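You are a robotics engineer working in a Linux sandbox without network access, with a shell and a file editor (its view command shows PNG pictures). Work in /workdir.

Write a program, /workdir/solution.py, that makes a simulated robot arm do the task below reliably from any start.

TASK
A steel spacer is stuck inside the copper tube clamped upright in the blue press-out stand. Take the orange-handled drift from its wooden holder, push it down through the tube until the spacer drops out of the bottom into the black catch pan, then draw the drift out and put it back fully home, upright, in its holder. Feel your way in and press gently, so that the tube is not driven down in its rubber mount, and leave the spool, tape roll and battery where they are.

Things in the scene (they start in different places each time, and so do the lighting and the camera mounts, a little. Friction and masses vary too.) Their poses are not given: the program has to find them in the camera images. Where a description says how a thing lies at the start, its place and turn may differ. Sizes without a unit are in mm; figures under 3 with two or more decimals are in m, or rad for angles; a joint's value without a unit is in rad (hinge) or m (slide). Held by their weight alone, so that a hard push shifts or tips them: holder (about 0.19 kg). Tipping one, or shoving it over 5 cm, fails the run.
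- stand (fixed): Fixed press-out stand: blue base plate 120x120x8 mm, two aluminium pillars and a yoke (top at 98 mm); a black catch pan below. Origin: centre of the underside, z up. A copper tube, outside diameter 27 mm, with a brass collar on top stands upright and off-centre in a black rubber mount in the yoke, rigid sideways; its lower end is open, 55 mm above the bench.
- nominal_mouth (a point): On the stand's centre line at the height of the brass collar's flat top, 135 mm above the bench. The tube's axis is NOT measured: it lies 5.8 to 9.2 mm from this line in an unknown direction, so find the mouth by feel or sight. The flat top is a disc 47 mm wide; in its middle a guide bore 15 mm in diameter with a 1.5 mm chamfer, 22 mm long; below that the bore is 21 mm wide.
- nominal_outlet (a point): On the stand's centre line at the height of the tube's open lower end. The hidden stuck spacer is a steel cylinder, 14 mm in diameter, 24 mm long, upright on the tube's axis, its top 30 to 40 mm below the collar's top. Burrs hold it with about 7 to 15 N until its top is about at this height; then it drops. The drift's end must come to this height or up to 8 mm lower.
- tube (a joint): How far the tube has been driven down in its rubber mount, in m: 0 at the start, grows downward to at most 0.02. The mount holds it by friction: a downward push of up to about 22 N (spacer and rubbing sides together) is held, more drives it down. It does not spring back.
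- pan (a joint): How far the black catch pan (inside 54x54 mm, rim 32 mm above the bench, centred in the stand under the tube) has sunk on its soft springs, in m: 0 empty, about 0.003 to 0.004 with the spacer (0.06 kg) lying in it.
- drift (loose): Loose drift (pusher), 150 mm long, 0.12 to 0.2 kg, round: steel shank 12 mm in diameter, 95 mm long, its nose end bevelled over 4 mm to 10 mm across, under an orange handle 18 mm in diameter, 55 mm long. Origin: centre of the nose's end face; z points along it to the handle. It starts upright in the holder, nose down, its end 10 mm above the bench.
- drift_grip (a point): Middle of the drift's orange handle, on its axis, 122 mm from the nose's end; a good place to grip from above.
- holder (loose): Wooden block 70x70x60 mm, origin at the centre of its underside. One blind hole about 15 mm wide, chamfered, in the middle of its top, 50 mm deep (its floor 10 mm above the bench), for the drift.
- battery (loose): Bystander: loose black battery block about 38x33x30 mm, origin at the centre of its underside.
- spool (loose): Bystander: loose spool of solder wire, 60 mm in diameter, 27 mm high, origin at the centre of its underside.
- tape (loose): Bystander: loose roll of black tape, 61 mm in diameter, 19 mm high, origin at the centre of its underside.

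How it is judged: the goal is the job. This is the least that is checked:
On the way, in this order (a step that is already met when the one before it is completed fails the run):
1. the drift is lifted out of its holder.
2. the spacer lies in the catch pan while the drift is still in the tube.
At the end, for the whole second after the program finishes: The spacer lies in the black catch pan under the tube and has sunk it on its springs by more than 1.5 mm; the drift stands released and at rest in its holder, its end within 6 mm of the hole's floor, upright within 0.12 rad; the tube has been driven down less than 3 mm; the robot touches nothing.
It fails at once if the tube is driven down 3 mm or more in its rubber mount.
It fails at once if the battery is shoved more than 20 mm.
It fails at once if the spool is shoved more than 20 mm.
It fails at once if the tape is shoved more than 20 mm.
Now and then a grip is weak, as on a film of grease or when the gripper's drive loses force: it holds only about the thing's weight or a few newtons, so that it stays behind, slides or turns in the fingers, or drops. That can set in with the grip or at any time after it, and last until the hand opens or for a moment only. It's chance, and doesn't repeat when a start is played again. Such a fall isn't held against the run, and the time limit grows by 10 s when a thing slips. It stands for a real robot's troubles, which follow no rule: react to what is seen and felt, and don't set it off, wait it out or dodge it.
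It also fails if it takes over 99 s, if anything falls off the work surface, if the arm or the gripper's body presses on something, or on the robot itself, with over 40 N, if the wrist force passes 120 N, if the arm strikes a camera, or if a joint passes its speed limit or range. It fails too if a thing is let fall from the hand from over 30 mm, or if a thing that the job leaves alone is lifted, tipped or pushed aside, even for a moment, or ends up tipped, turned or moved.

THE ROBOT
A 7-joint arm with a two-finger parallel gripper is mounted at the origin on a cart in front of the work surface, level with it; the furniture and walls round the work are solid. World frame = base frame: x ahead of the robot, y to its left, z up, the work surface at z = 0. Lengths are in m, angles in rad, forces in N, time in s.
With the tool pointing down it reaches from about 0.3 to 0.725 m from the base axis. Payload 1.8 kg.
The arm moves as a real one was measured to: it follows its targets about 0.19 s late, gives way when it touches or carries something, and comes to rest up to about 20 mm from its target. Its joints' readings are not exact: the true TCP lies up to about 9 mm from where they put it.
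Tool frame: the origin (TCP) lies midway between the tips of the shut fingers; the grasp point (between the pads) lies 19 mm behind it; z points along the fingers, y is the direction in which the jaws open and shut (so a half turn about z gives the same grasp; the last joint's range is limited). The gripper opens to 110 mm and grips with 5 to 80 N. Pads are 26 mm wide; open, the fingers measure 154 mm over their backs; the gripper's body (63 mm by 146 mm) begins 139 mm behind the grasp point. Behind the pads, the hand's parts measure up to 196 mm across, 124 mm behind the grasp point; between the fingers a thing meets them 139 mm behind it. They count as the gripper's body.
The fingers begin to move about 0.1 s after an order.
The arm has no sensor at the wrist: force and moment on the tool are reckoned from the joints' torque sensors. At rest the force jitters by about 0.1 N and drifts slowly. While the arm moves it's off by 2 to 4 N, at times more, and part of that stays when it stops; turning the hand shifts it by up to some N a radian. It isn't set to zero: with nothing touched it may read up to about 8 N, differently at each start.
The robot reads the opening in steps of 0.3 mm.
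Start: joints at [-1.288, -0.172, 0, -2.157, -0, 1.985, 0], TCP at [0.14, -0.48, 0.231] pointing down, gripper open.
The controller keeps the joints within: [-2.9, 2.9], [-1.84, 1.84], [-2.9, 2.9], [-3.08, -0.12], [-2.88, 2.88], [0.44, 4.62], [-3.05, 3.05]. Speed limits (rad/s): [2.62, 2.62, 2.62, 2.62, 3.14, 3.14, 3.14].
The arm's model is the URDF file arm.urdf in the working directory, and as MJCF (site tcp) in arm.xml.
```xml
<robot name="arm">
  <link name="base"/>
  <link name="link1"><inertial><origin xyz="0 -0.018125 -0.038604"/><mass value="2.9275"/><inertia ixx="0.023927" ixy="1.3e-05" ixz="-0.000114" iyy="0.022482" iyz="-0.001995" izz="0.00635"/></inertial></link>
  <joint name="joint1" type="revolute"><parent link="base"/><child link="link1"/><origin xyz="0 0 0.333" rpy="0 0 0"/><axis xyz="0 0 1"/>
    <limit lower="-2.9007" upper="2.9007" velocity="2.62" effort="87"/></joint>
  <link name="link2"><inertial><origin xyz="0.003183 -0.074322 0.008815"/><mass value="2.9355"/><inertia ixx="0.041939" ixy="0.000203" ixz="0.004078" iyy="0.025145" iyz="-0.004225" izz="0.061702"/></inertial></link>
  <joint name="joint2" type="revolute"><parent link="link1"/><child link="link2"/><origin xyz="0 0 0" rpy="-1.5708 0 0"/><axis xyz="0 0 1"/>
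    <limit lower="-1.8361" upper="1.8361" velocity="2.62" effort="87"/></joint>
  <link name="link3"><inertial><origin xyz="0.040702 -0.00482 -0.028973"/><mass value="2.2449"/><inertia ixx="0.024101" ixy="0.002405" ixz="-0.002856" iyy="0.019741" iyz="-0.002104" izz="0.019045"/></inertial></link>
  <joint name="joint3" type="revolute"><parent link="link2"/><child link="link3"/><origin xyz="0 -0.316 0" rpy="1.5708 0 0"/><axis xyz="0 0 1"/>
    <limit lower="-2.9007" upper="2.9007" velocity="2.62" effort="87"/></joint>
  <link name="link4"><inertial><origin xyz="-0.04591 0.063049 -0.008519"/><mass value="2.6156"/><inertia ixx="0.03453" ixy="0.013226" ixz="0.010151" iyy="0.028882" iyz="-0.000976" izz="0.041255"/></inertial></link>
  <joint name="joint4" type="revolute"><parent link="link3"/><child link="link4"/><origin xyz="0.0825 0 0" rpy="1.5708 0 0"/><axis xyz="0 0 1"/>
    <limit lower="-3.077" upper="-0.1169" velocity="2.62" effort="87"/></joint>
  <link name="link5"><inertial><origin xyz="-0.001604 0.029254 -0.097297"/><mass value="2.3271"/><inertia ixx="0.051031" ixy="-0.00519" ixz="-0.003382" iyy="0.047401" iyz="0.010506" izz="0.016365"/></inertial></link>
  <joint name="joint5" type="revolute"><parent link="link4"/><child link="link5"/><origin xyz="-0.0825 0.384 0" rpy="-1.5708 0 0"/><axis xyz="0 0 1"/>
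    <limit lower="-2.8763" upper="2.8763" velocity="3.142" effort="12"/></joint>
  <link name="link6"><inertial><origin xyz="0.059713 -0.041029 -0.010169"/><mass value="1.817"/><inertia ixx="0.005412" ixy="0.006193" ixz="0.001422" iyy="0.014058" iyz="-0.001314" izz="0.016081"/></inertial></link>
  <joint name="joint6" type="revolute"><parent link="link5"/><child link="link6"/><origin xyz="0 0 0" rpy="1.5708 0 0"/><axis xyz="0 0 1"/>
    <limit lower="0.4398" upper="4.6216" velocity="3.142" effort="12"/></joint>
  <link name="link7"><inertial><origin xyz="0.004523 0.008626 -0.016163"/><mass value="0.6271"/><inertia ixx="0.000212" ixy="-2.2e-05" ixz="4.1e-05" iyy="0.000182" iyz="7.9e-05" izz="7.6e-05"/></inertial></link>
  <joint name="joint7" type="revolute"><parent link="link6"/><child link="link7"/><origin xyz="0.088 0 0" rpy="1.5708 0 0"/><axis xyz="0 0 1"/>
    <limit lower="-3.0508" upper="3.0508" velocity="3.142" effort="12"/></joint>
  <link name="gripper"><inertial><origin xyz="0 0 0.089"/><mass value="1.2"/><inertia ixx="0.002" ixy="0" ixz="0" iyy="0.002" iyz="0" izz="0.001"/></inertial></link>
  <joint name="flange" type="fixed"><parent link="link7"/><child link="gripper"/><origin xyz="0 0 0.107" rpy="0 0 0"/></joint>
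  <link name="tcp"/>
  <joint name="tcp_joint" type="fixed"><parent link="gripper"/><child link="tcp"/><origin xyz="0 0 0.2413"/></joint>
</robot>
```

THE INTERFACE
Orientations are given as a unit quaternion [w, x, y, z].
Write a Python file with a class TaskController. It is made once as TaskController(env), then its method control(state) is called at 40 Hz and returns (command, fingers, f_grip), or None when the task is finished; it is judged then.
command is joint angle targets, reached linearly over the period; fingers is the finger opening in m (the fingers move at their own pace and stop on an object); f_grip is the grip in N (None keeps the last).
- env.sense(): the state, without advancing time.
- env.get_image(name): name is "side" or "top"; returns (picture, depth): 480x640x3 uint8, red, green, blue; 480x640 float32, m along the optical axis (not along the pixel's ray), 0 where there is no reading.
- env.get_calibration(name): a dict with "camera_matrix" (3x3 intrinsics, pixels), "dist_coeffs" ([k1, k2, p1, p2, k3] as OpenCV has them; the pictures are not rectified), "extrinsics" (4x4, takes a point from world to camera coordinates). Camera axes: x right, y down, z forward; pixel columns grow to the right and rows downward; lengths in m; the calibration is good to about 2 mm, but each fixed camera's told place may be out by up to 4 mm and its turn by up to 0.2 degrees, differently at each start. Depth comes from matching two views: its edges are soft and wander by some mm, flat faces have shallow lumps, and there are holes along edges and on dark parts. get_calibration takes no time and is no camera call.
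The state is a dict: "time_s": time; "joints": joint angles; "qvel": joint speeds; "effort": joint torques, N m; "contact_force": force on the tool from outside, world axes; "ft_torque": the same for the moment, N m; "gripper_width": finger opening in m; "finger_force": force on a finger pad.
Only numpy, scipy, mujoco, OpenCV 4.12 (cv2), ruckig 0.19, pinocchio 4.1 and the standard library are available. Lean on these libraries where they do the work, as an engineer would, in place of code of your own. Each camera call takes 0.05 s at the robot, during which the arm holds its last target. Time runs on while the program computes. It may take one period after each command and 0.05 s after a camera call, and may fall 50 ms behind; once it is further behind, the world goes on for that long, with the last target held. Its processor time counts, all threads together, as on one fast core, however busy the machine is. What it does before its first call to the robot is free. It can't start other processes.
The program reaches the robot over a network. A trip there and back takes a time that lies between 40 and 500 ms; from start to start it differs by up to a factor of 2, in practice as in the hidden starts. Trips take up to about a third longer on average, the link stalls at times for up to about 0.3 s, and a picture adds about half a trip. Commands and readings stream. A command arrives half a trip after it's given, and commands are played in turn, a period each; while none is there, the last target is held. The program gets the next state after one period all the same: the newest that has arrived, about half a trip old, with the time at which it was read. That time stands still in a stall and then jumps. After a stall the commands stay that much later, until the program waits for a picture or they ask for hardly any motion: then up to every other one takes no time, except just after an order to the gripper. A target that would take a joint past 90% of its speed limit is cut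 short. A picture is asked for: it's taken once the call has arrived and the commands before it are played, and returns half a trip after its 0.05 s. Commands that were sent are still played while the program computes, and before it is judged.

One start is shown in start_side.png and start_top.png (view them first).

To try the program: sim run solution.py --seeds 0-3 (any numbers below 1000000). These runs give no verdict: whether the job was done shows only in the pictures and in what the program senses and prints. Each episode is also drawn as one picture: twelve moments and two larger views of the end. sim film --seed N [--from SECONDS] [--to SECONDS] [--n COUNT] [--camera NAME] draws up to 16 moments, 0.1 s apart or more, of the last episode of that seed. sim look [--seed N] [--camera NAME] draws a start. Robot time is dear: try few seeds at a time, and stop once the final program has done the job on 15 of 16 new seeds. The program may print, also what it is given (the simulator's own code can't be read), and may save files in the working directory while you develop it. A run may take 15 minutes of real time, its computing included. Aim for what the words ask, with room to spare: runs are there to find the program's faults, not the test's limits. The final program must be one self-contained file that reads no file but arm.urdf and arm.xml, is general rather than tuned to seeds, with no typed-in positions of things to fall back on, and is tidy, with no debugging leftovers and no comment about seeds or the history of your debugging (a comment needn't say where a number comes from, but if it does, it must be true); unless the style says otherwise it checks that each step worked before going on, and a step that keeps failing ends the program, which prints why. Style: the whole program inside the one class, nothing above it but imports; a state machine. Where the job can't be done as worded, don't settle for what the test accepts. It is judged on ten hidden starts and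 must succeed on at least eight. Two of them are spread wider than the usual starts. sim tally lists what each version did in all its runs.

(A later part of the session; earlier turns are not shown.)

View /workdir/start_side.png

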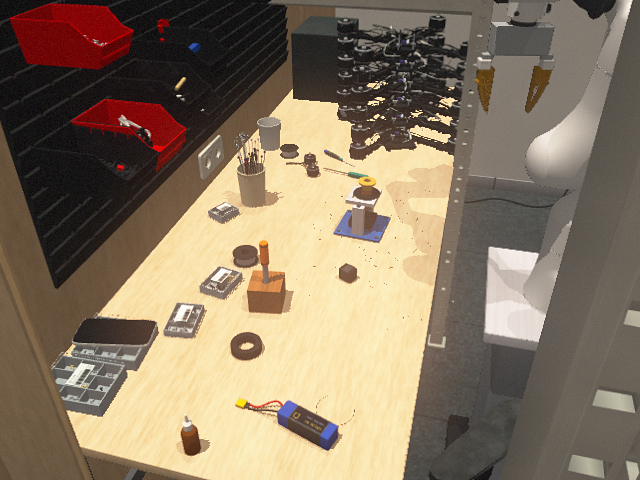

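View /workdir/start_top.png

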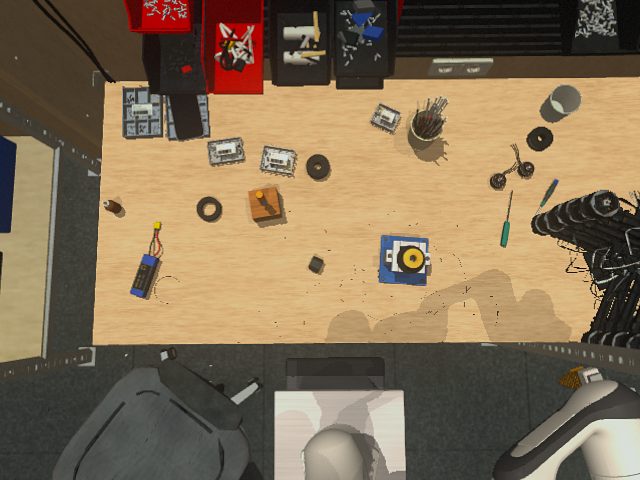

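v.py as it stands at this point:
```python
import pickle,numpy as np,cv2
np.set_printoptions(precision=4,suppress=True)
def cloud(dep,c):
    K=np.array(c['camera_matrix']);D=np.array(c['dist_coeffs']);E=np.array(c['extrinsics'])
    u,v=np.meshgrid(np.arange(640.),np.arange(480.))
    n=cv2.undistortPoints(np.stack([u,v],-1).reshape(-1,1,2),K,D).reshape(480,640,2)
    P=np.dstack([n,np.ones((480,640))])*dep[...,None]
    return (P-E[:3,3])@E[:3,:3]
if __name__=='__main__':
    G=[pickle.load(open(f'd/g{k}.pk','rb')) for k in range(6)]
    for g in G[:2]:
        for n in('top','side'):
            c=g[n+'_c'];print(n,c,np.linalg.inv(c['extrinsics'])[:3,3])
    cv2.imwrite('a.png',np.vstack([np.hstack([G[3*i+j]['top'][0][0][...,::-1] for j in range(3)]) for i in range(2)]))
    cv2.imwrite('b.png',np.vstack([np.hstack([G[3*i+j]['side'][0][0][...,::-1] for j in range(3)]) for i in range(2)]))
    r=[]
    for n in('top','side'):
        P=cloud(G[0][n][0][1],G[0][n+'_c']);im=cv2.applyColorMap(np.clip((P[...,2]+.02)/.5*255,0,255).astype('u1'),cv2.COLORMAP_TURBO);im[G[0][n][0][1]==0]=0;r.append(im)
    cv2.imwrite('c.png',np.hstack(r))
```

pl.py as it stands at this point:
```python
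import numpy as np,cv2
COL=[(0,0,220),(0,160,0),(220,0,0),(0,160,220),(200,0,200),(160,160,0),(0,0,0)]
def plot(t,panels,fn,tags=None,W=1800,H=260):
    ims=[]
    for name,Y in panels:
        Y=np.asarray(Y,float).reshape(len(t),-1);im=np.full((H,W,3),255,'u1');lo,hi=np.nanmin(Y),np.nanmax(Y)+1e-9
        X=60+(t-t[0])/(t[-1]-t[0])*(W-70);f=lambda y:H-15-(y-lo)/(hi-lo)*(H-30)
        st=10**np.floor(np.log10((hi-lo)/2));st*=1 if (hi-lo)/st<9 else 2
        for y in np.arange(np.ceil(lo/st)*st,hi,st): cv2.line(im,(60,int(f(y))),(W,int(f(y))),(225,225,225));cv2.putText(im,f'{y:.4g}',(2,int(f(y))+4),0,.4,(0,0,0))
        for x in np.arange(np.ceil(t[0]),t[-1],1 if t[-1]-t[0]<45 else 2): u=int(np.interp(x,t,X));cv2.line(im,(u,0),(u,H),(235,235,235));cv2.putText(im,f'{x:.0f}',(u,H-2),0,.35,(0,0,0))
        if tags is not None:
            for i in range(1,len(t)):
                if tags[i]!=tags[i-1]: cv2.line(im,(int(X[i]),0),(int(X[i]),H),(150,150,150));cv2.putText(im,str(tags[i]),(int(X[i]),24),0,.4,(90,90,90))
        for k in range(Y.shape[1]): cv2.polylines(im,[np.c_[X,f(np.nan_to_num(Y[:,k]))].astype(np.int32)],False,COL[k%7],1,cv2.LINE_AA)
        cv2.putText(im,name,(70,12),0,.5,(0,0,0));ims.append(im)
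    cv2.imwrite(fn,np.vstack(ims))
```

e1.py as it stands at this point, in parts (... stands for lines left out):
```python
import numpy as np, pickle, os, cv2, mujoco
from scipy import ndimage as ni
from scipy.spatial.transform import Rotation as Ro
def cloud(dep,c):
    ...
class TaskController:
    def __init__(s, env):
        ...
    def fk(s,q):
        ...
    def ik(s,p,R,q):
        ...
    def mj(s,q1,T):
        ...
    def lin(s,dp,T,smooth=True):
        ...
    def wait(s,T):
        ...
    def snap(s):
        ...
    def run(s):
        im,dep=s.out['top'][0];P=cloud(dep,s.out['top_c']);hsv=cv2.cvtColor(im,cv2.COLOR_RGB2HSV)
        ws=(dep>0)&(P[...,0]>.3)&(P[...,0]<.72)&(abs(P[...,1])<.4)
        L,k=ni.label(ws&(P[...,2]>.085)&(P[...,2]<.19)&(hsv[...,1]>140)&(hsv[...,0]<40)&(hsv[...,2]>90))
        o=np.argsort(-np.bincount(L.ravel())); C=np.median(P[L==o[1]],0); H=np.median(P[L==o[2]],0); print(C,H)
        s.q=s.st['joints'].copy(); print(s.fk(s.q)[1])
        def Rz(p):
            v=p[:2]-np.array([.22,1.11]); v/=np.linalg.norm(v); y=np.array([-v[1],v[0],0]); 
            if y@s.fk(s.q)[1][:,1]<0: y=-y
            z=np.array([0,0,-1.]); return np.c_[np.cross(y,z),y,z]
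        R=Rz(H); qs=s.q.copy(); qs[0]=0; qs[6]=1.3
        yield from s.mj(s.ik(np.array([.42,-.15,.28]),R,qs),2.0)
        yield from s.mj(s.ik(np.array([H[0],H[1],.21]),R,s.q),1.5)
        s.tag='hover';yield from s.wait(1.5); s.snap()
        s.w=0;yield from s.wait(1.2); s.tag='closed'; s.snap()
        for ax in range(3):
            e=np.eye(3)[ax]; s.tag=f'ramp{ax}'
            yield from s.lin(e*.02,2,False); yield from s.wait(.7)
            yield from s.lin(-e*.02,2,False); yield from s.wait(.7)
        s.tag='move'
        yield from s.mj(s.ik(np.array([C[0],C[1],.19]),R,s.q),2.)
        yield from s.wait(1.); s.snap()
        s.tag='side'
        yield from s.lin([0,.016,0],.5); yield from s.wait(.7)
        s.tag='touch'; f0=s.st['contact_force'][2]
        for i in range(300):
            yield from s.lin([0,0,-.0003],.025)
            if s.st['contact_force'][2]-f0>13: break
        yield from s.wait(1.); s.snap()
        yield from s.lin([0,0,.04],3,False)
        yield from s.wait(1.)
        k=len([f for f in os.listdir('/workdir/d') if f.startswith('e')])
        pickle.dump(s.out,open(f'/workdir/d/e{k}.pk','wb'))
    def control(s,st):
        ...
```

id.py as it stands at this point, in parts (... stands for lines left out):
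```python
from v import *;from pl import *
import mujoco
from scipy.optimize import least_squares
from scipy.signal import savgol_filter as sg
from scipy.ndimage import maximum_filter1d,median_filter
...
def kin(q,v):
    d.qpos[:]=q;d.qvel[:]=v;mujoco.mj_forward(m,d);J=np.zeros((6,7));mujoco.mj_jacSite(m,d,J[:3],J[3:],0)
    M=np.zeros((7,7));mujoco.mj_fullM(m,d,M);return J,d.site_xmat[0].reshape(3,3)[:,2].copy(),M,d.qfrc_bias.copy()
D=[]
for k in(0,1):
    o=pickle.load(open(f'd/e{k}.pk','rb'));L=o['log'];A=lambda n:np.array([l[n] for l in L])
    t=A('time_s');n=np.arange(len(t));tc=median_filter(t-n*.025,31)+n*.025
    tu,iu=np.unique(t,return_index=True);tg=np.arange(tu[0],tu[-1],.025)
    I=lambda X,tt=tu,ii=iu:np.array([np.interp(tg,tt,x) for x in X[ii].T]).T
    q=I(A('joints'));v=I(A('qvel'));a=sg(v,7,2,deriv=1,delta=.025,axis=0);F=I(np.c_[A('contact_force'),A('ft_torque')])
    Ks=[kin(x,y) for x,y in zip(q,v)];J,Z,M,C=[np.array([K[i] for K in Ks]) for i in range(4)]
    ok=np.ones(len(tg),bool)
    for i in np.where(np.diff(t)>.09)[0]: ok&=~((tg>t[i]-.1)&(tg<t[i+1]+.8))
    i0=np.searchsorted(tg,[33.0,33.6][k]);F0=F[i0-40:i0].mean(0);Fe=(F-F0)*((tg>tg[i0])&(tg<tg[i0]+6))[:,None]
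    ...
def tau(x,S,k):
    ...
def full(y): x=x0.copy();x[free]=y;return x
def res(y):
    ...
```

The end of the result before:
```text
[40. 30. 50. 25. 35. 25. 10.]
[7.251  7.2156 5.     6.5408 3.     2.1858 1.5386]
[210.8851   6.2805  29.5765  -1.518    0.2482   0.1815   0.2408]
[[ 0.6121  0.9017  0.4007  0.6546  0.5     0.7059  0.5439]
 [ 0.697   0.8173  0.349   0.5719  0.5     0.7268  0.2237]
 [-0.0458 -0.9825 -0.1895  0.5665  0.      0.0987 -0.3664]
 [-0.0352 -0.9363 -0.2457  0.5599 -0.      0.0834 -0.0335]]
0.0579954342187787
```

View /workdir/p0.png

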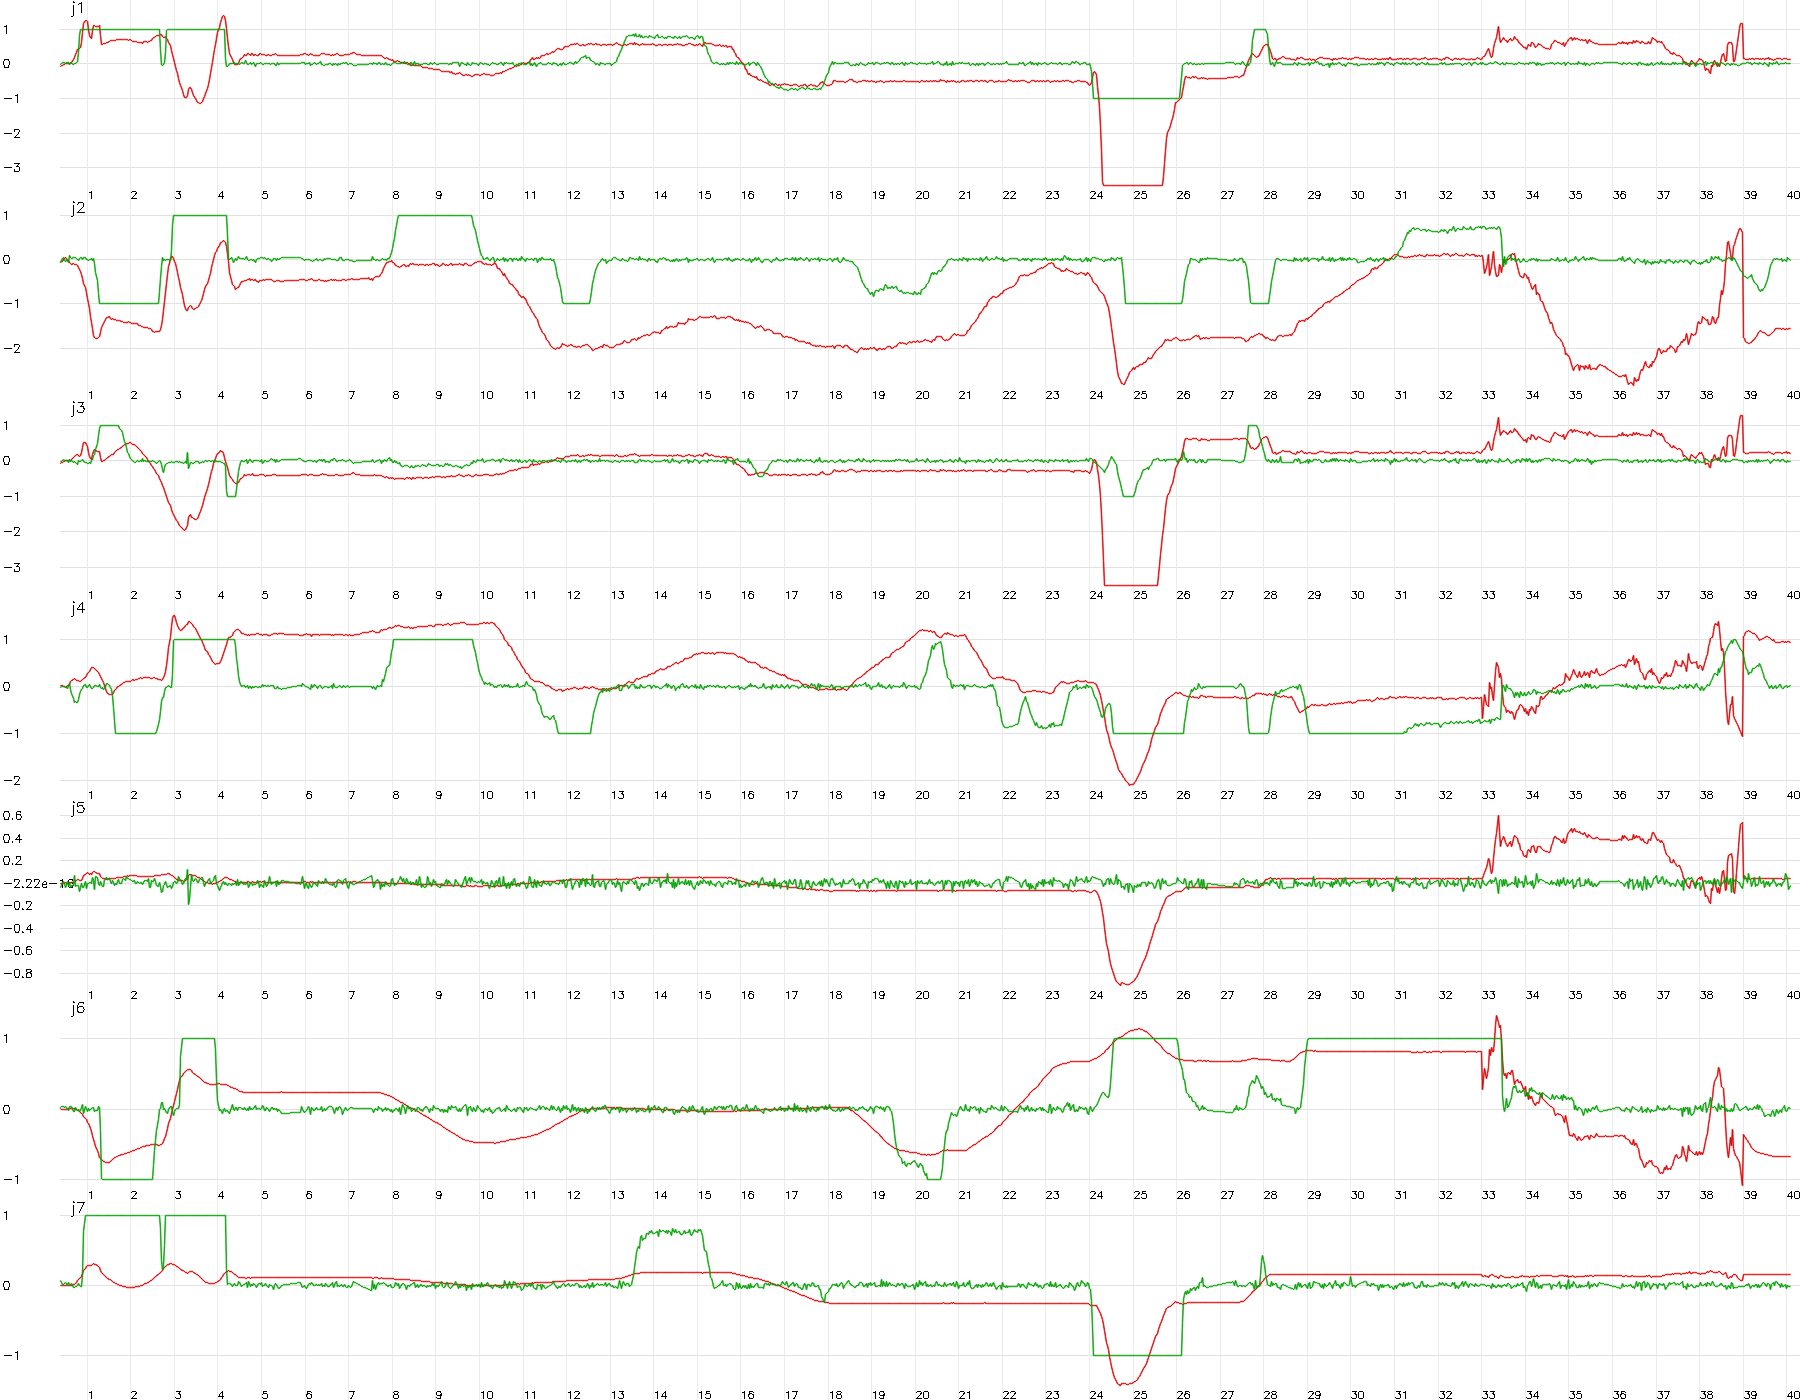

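```bash
cd /workdir; python - <<'E'
s=open('e1.py').read()
a=s.index("        yield from s.mj(s.ik(np.array([H[0]");b=s.index("        k=len([f for")
s=s[:a]+'''        yield from s.mj(s.ik(np.array([.53,0,.32]),R,s.q),1.)
        q0=s.q.copy(); s.w=.02
        for j in range(7):
            s.tag=f'j{j+1}'
            for i in range(140):
                s.q=q0.copy(); s.q[j]+=np.interp(i,[0,35,105,140],[0,.07,-.07,0]); yield
        s.tag='multi'; w=np.array([1.3,2.1,1.7,2.6,1.1,1.9,2.3])
        for i in range(280):
            t=i/40; s.q=q0+.08*np.sin(w*t*(1+t/10))*min(1,t,7-t); yield
        s.tag='steps'
        for sg in (1,-1,1,0):
            yield from s.mj(q0+sg*np.array([.03,.03,-.03,.04,.05,.05,.06]),.1); yield from s.wait(.7)
'''+s[b:]
open('e2.py','w').write(s)
E
sim run e2.py --seeds 2
cat > id2.py <<'E'
from v import *;from pl import *
import mujoco,sys
from scipy.optimize import least_squares
from scipy.signal import savgol_filter as sg
from scipy.ndimage import median_filter
src=open('id.py').read()
exec(src[src.index('m=mujoco'):src.index('fix=')].replace('in(0,1):','in(2,):').replace('i0=np.searchsorted(tg,[33.0,33.6][k]);F0=F[i0-40:i0].mean(0);Fe=(F-F0)*((tg>tg[i0])&(tg<tg[i0]+6))[:,None]','Fe=F*0;ok&=tg>3.5'))
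for fix in ([0,1,2,3,4,5,6],[14],[]):
  x0[14]=400;x0[15]=15
  free=[i for i in range(len(x0)) if i not in fix]
  def full(y): x=x0.copy();x[free]=y;return x
  def res(y):
    x=full(y);S=D[0]
    T=tau(x,S,0)-x[21:28]*np.sign(S['v'])-x[35:42]
    return np.r_[T[(abs(S['v'])>.01)&S['ok'][:,None]],(x-x0)[21:]*.05]
  r=least_squares(res,x0[free],loss='soft_l1',f_scale=.1,x_scale=abs(x0[free])+.1);x=full(r.x)
  print(x[:7],x[7:14],x[14:21],x[21:].reshape(4,7)[::2],np.median(abs(r.fun)),'',sep='\n')
  if len(fix)==7:
    S=D[0];T=tau(x,S,0);plot(S['t'],[(f'j{j+1}',np.c_[np.clip(T[:,j],-3.5,3.5),np.clip(S['v'][:,j]*50,-1,1)]) for j in range(7)],f'p0.png',H=200)
E
python id2.py
```

View /workdir/p0.png

```text
seed 2: ran (39.59 s, 0.06 s of it while the program computed)
  peaks (forces smoothed over 0.04 s; joint_speed as a share of its limit): {'wrist_N': 3.52, 'joint_speed': 0.34}
  printed:
    [ 0.63026958 -0.16132418  0.13380855] [0.58434993 0.27287003 0.15635432]
    [[ 2.79031866e-01 -9.60281607e-01 -6.73478797e-04]
     [-9.60278791e-01 -2.79032679e-01  2.32559240e-03]
     [-2.42114620e-03 -2.18698098e-06 -9.99997069e-01]]
seed 2 drawn, picture: /workdir/pics/film_9_2.png
1 run
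[40. 30. 50. 25. 35. 25. 10.]
[ 8.9248  8.963  15.5653  5.9791  5.3038  2.1253  1.5748]
[ 120.9786   -5.3824   16.6553   -0.9783    0.3459    0.2771 -807.0253]
[[ 0.2522  0.4109 -0.1736  0.3304  0.5081  0.4867  0.0865]
 [ 0.0206 -0.5122  0.0488  0.4655  0.0706 -0.1156 -0.045 ]]
0.1653511748214216

[-30.6    -13.4895  -5.3524 -21.6137  16.2543  10.0845  14.3305]
[-10.2605  -1.1365  -2.0378  -0.4768   1.649   -0.0388   1.5106]
[400.     -12.4184  55.0033  -1.372    0.3034   0.3763   3.8633]
[[ 0.1887  0.4308 -0.1001 -0.158   0.06    0.0867  0.02  ]
 [ 0.0093 -1.0818  0.1546  0.8431  0.01    0.0219 -0.0522]]
0.1369964840329963

[ 5.7897 15.0005 11.1087  1.2952  3.509   2.8758  1.406 ]
[3.205  3.2537 3.0865 0.5064 0.4186 0.5096 0.1042]
[112.7311  -0.6917  20.1386   0.0002   0.2861   0.2254 -28.3438]
[[ 0.0552  0.4513  0.1364  0.1987  0.0698  0.0591  0.0167]
 [-0.0042 -0.431  -0.0351  0.292   0.0035  0.0407 -0.013 ]]
0.0737525333727467
```

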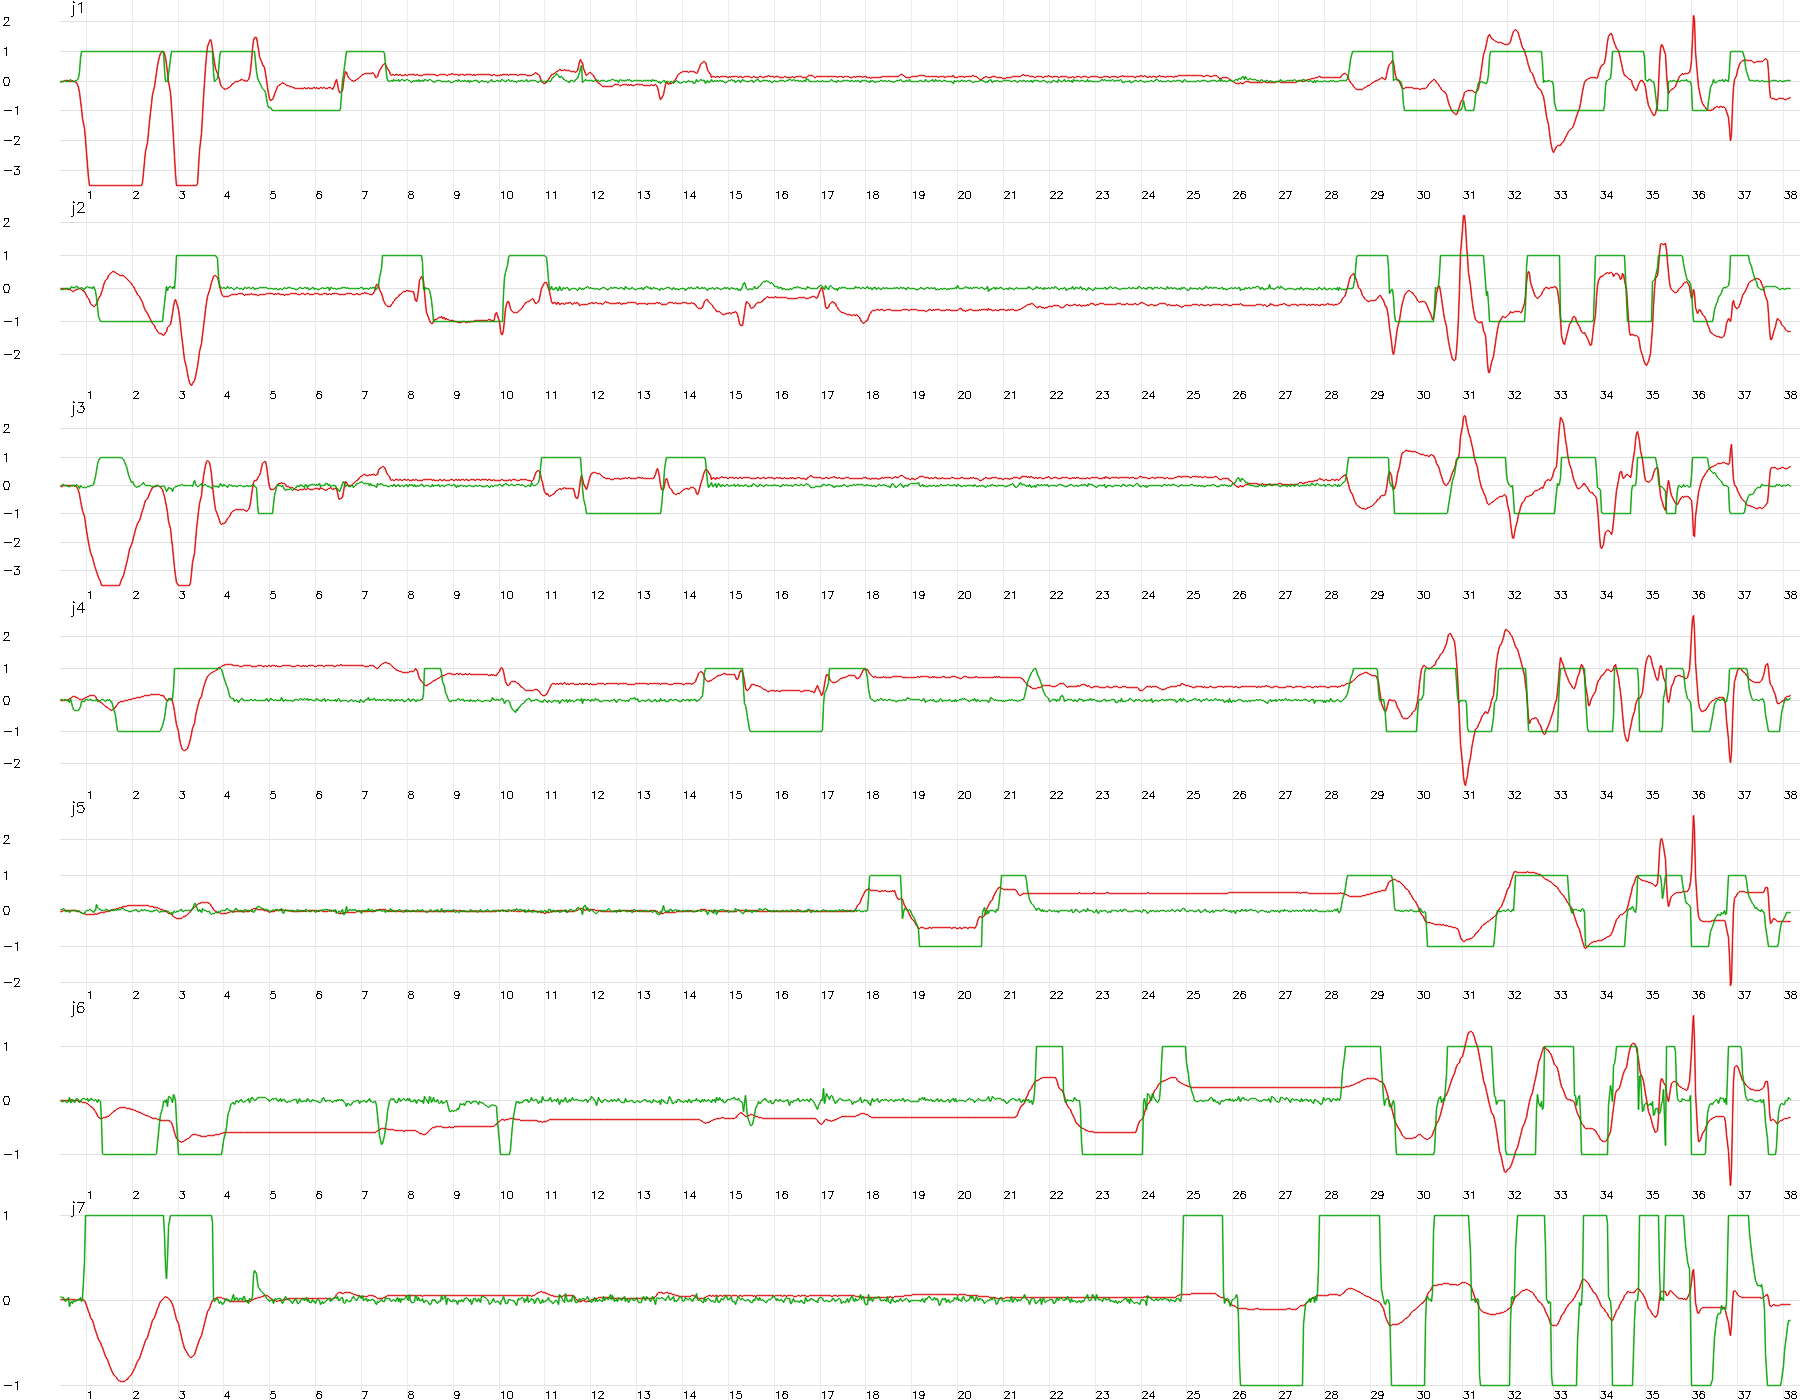

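```bash
cd /workdir; which gcc cc; cat > id3.py <<'E'
import os;os.environ['OMP_NUM_THREADS']='1'
from v import *;from pl import *
import mujoco,sys
from scipy.optimize import least_squares
from multiprocessing import Pool
m=mujoco.MjModel.from_xml_path('arm.xml');m.opt.gravity[:]=0;d=mujoco.MjData(m)
def kin(q,v):
    d.qpos[:]=q;d.qvel[:]=v;mujoco.mj_forward(m,d);J=np.zeros((6,7));mujoco.mj_jacBody(m,d,J[:3],J[3:],m.body('gripper').id)
    Jt=np.zeros((6,7));mujoco.mj_jacSite(m,d,Jt[:3],Jt[3:],0)
    M=np.zeros((7,7));mujoco.mj_fullM(m,d,M);C=d.qfrc_bias.copy()
    return J[:3].T@J[:3],J[3:].T@J[3:],M,C,Jt
dt=.0125;D=[];nd=0;d0=[]
for k in(0,1,2):
    o=pickle.load(open(f'd/e{k}.pk','rb'));L=o['log'];A=lambda n:np.array([l[n] for l in L])
    t=A('time_s');n=np.arange(len(t));tu,iu=np.unique(t,return_index=True);tg=np.arange(tu[0],tu[-1],dt)
    I=lambda X:np.array([np.interp(tg,tu,x) for x in X[iu].T]).T
    q=I(A('joints'));v=I(A('qvel'));F=I(np.c_[A('contact_force'),A('ft_torque')])
    Ks=[kin(x,y) for x,y in zip(q,v)];JJ,RR,M,C,Jt=[np.array([K[i] for K in Ks]) for i in range(5)]
    W=np.ones(len(tg))
    if k<2:
        i0=np.searchsorted(tg,[33.3,33.95][k]);F0=F[i0-80:i0].mean(0);c=((tg>tg[i0])&(tg<tg[i0]+5.2))
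        Fe=(F-F0)*c[:,None];Fe[:,3:]=0;C=C-np.einsum('nij,ni->nj',Jt,Fe)
        print('moment',(F-F0)[i0+200])
    br=[0]+[i+1 for i in np.where(np.diff(t)>.12)[0]];br=[b for j,b in enumerate(br) if j==0 or b-br[j-1]>10]+[len(t)]
    seg=np.searchsorted(br,n,'right')-1;base=np.array([np.median((t-n*.025)[seg==s]) for s in range(len(br)-1)])
    D.append(dict(t=tg,q=q,JJ=JJ,RR=RR,M=M,C=C,tc=n*.025+base[seg],seg=seg+nd,qc=A('q'),k=k));nd+=len(base);d0+=[[.16,.24,.17][k]]*len(base)
x0=np.r_[40,30,50,25,35,25,10,4,6,5,5,3,2,1,400,15,37,2, .7,1,.5,.7,.5,.7,.2, 0,-1,0,.6,0,0,0,d0]
def sim(a):
    X,k=a;S=D[k];B=len(X);N=len(S['t'])
    qd=np.zeros((N,B,7))
    for b in range(B):
        tc=np.maximum.accumulate(S['tc']+X[b,32:][S['seg']])
        for j in range(7): qd[:,b,j]=np.interp(S['t'],tc,S['qc'][:,j])
    q=np.tile(S['q'][0],(B,1));v=q*0;out=np.zeros((N,B,7));f=X[:,18:25];bias=X[:,25:32];E=np.eye(7);lam=q*0
    Kq=X[:,:7,None]*E;Dq=X[:,7:14,None]*E;c=[X[:,i,None,None] for i in range(14,18)]
    for i in range(N):
        out[i]=q
        K=Kq+c[0]*S['JJ'][i]+c[1]*S['RR'][i];Dm=Dq+c[2]*S['JJ'][i]+c[3]*S['RR'][i]
        H=S['M'][i]/dt+Dm+K*dt*.5;r=v@S['M'][i]/dt+np.einsum('bij,bj->bi',K,qd[i]-q)-S['C'][i]-bias
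        for it in range(8):
            for j in range(7):
                u=r[:,j]-(H[:,j]*v).sum(1)+H[:,j,j]*v[:,j];v[:,j]=(u-np.clip(u,-f[:,j],f[:,j]))/H[:,j,j]
        q=q+v*dt
    return (out-S['q'][:,None])[::4].transpose(1,0,2)
if __name__=='__main__':
    P=Pool(3);sc=abs(x0)+.1;sc[32:]=.1
    def R(X): return np.c_[np.hstack([r.reshape(len(X),-1) for r in P.map(sim,[(X,k) for k in range(3)])])*1e3,(X-x0)/sc*4]
    def jac(x):
        h=sc*.01;r=R(np.vstack([x,x+np.diag(h)]));return ((r[1:]-r[0])/h[:,None]).T
    r=least_squares(lambda x:R(x[None])[0],x0,jac,loss='soft_l1',f_scale=2,x_scale=sc,max_nfev=22,verbose=1);x=r.x
    print(x[:7],x[7:14],x[14:18],x[18:25],x[25:32],x[32:],np.median(abs(r.fun)),sep='\n');np.save('x.npy',x)
    ims=[]
    for k in range(3):
        plot(D[k]['t'][::4],[('err',np.clip(sim((x[None],k))[0]*1e3,-20,20))],'a.png',H=400);ims.append(cv2.imread('a.png'))
    cv2.imwrite('a.png',np.vstack(ims))
E
time python id3.py
```

View /workdir/a.png

```text
moment [-3.1211  1.9827 13.5792  0.7156  1.3179  0.0091]
moment [-3.1187 -1.5526 12.5887 -0.5158  1.2415  0.0059]
The maximum number of function evaluations is exceeded.
Function evaluations 22, initial cost 1.6831e+05, final cost 1.4010e+04, first-order optimality 1.90e+02.
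[37.4443 33.2517 44.0976 26.7665 29.6791 22.4768 13.8286]
[5.4305 6.4599 5.6007 5.9852 2.8188 2.3291 1.7208]
[413.5323  20.4702  38.223    2.6578]
[0.794  1.2668 0.7462 0.7816 0.8183 0.7743 0.4248]
[-0.1093 -1.7227  0.0109  1.1319  0.1619  0.2163 -0.0782]
[0.2165 0.1603 0.2329 0.4114 0.41   0.1593 0.1877 0.3388 0.331  0.4079
 0.1582 0.1111 0.1681 0.2925 0.2401 0.286  0.2403 0.3326 0.229  0.4897
 0.1981 0.3257 0.325  0.3444 0.3399 0.3227 0.4157 0.17  ]
0.3331800997780998
which: no gcc in (/usr/local/sbin:/usr/local/bin:/usr/sbin:/usr/bin:/sbin:/bin)
which: no cc in (/usr/local/sbin:/usr/local/bin:/usr/sbin:/usr/bin:/sbin:/bin)

real	1m10.440s
user	3m11.905s
sys	0m1.061s
```

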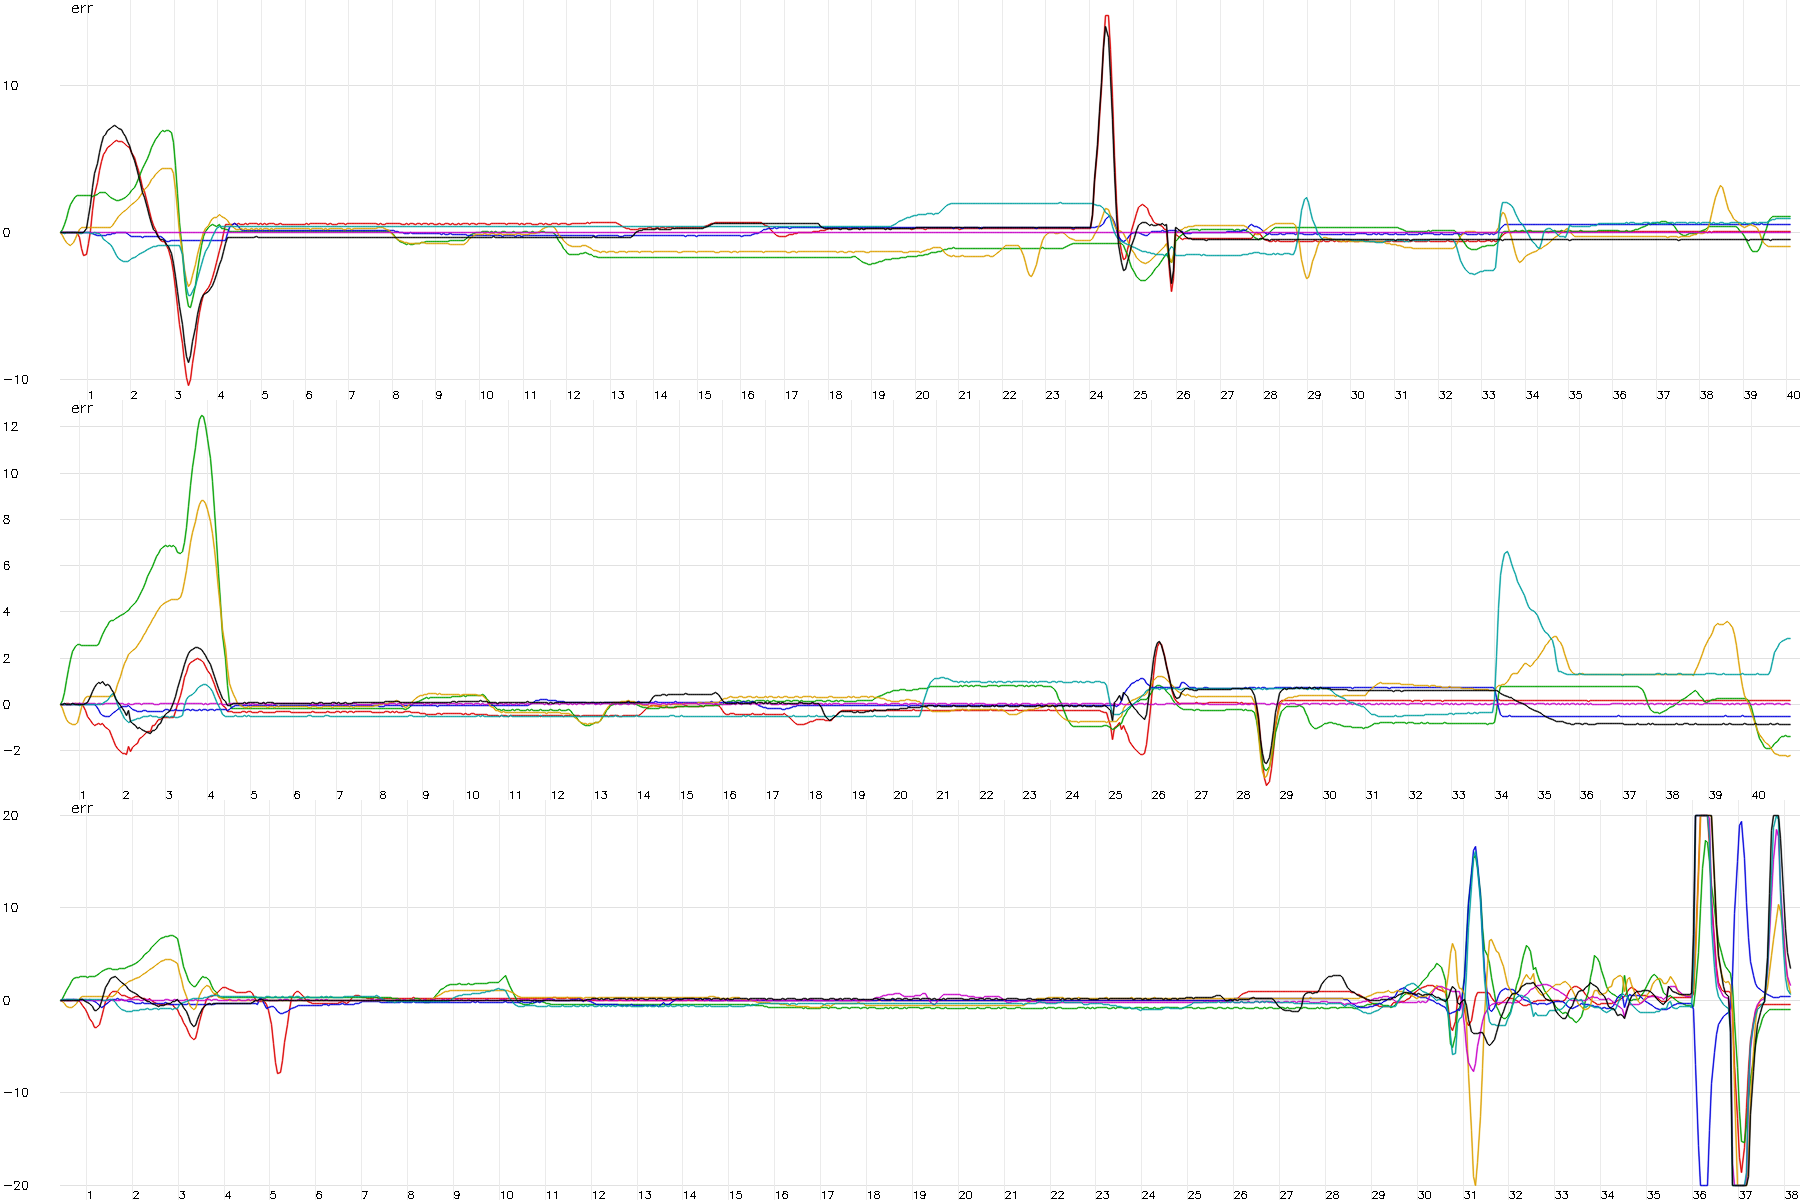

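```bash
cd /workdir; python - <<'E'
s=open('id3.py').read()
s=s.replace("k=k));nd","k=k,G=np.array([kin2(x) for x in q])));nd").replace("dt=.0125;","""def kin2(q):
    d.qpos[:]=q;mujoco.mj_forward(m,d);J=np.zeros((6,7));mujoco.mj_jacBody(m,d,J[:3],J[3:],m.body('gripper').id);return J[2]
dt=.0125;""")
s=s.replace("def sim(a)","x0=np.r_[np.load('x.npy'),2.5];x0[25:32]=[-.1,-.3,0,0,.1,0,-.08]\ndef sim(a)").replace("-bias\n","-bias-X[:,-1:]*S['G'][i]\n").replace("np.save('x.npy',x)","np.save('x2.npy',x)").replace("sc[32:]=.1","sc[32:]=.1;sc[-1]=2;sc[25:32]=.5")
open('id4.py','w').write(s)
E
python id4.py
cat > h.py <<'E'
from v import *
import mujoco
m=mujoco.MjModel.from_xml_path('arm.xml');d=mujoco.MjData(m)
def fk(q): d.qpos[:]=q;mujoco.mj_kinematics(m,d);return d.site_xpos[0].copy(),d.site_xmat[0].reshape(3,3).copy()
def proj(P,c): E=c['extrinsics'];return cv2.projectPoints(P.reshape(-1,3),cv2.Rodrigues(E[:3,:3])[0],E[:3,3],c['camera_matrix'],c['dist_coeffs'])[0].reshape(P.shape[:-1]+(2,))
if __name__=='__main__':
  rows=[]
  for k in(0,1):
    o=pickle.load(open(f'd/e{k}.pk','rb'));c=o['side_c'];r=[]
    P=cloud(o['side'][0][1],c);b=(P[...,0]>.35)&(P[...,0]<.72)&(abs(P[...,1])<.4)&(abs(P[...,2])<.015)
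    pl=np.linalg.lstsq(np.c_[P[b][:,:2],np.ones(b.sum())],P[b][:,2],rcond=None)[0]
    for tag,(im,dep),tp,st in o['pics']:
        p,R=fk(st['joints']);p=p+[0,0,pl@[p[0],p[1],1]];Q=(cloud(dep,c)-p)@R;sg=np.sign(R[1,0])
        f=(abs(Q[...,1])<.055)&(Q[...,2]<-.17)&(Q[...,2]>-.205)&(abs(Q[...,0]*sg-.0315)<.025)
        g=(abs(Q[...,1])<.025)&(Q[...,2]<-.05)&(Q[...,2]>-.09)&(abs(Q[...,0]*sg-.013)<.025)
        dx=np.median(Q[f][:,0])*sg-.0315;print(tag,sg,f.sum(),dx,Q[f][:,0].std(),np.median(Q[g][:,0])*sg-dx,st['gripper_width'])
        y,z=np.meshgrid(np.arange(-.1,.1,.0004),np.arange(-.25,.03,.0004));W=p+np.stack([y*0+sg*(.01+dx),y,z],-1)@R.T
        uv=proj(W,c).astype('f4');I=cv2.remap(im[...,::-1].copy(),uv[...,0],uv[...,1],cv2.INTER_CUBIC)
        for i in range(0,700,50):I[i+25,::3]=(255,0,255)
        for i in range(0,500,50):I[::3,i]=(255,0,255)
        r.append(I[:700,:500])
    rows.append(np.hstack(r))
  cv2.imwrite('a.png',np.vstack(rows))
E
python h.py
```

View /workdir/a.png

```text
moment [-3.1211  1.9827 13.5792  0.7156  1.3179  0.0091]
moment [-3.1187 -1.5526 12.5887 -0.5158  1.2415  0.0059]
`xtol` termination condition is satisfied.
Function evaluations 18, initial cost 1.4915e+04, final cost 1.3248e+04, first-order optimality 1.71e+03.
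[37.9622 30.401  45.2627 29.3762 30.2836 22.5522 13.4974]
[5.4946 6.1821 5.7572 6.335  2.8837 2.3188 1.6887]
[418.4903  20.428   38.3514   2.6535]
[0.8036 1.249  0.7556 0.8124 0.8259 0.7782 0.4197]
[-0.1105 -0.8314  0.0124  0.4234  0.1655  0.0856 -0.0771]
[0.216  0.1613 0.2409 0.4118 0.4105 0.1585 0.1946 0.3424 0.3249 0.4016
 0.1563 0.1196 0.1772 0.2929 0.2401 0.2864 0.2407 0.3383 0.2063 0.5006
 0.1981 0.3265 0.3251 0.3443 0.3407 0.3224 0.4163 0.17   1.5375]
0.34921778470642373
hover -1.0 1085 -0.0011042112690094578 0.0019575721573331503 nan 0.06
closed -1.0 1081 -0.0004873759770292682 0.0019323908830116252 0.02011454837608919 0.0006
move -1.0 692 -0.0017158942851557488 0.0029972517405789613 0.020171733869090606 0.0006
touch -1.0 651 8.532263741365537e-05 0.0030210461193595065 0.017303670659938222 0.0006
hover -1.0 755 -0.0013622579096289993 0.0029632603485935183 nan 0.06
closed -1.0 763 -0.0017863445957481301 0.002895278706892065 0.018375375392469973 0.0006
move -1.0 1162 -0.0032323542786727374 0.001841100644064612 0.019503464728818122 0.0006
touch -1.0 1073 -0.004115186632173678 0.001893551184111325 0.02056746698249653 0.0006
numpy/_core/fromnumeric.py:3860: RuntimeWarning: Mean of empty slice.
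  return _methods._mean(a, axis=axis, dtype=dtype,
numpy/_core/_methods.py:144: RuntimeWarning: invalid value encountered in scalar divide
  ret = ret.dtype.type(ret / rcount)
```

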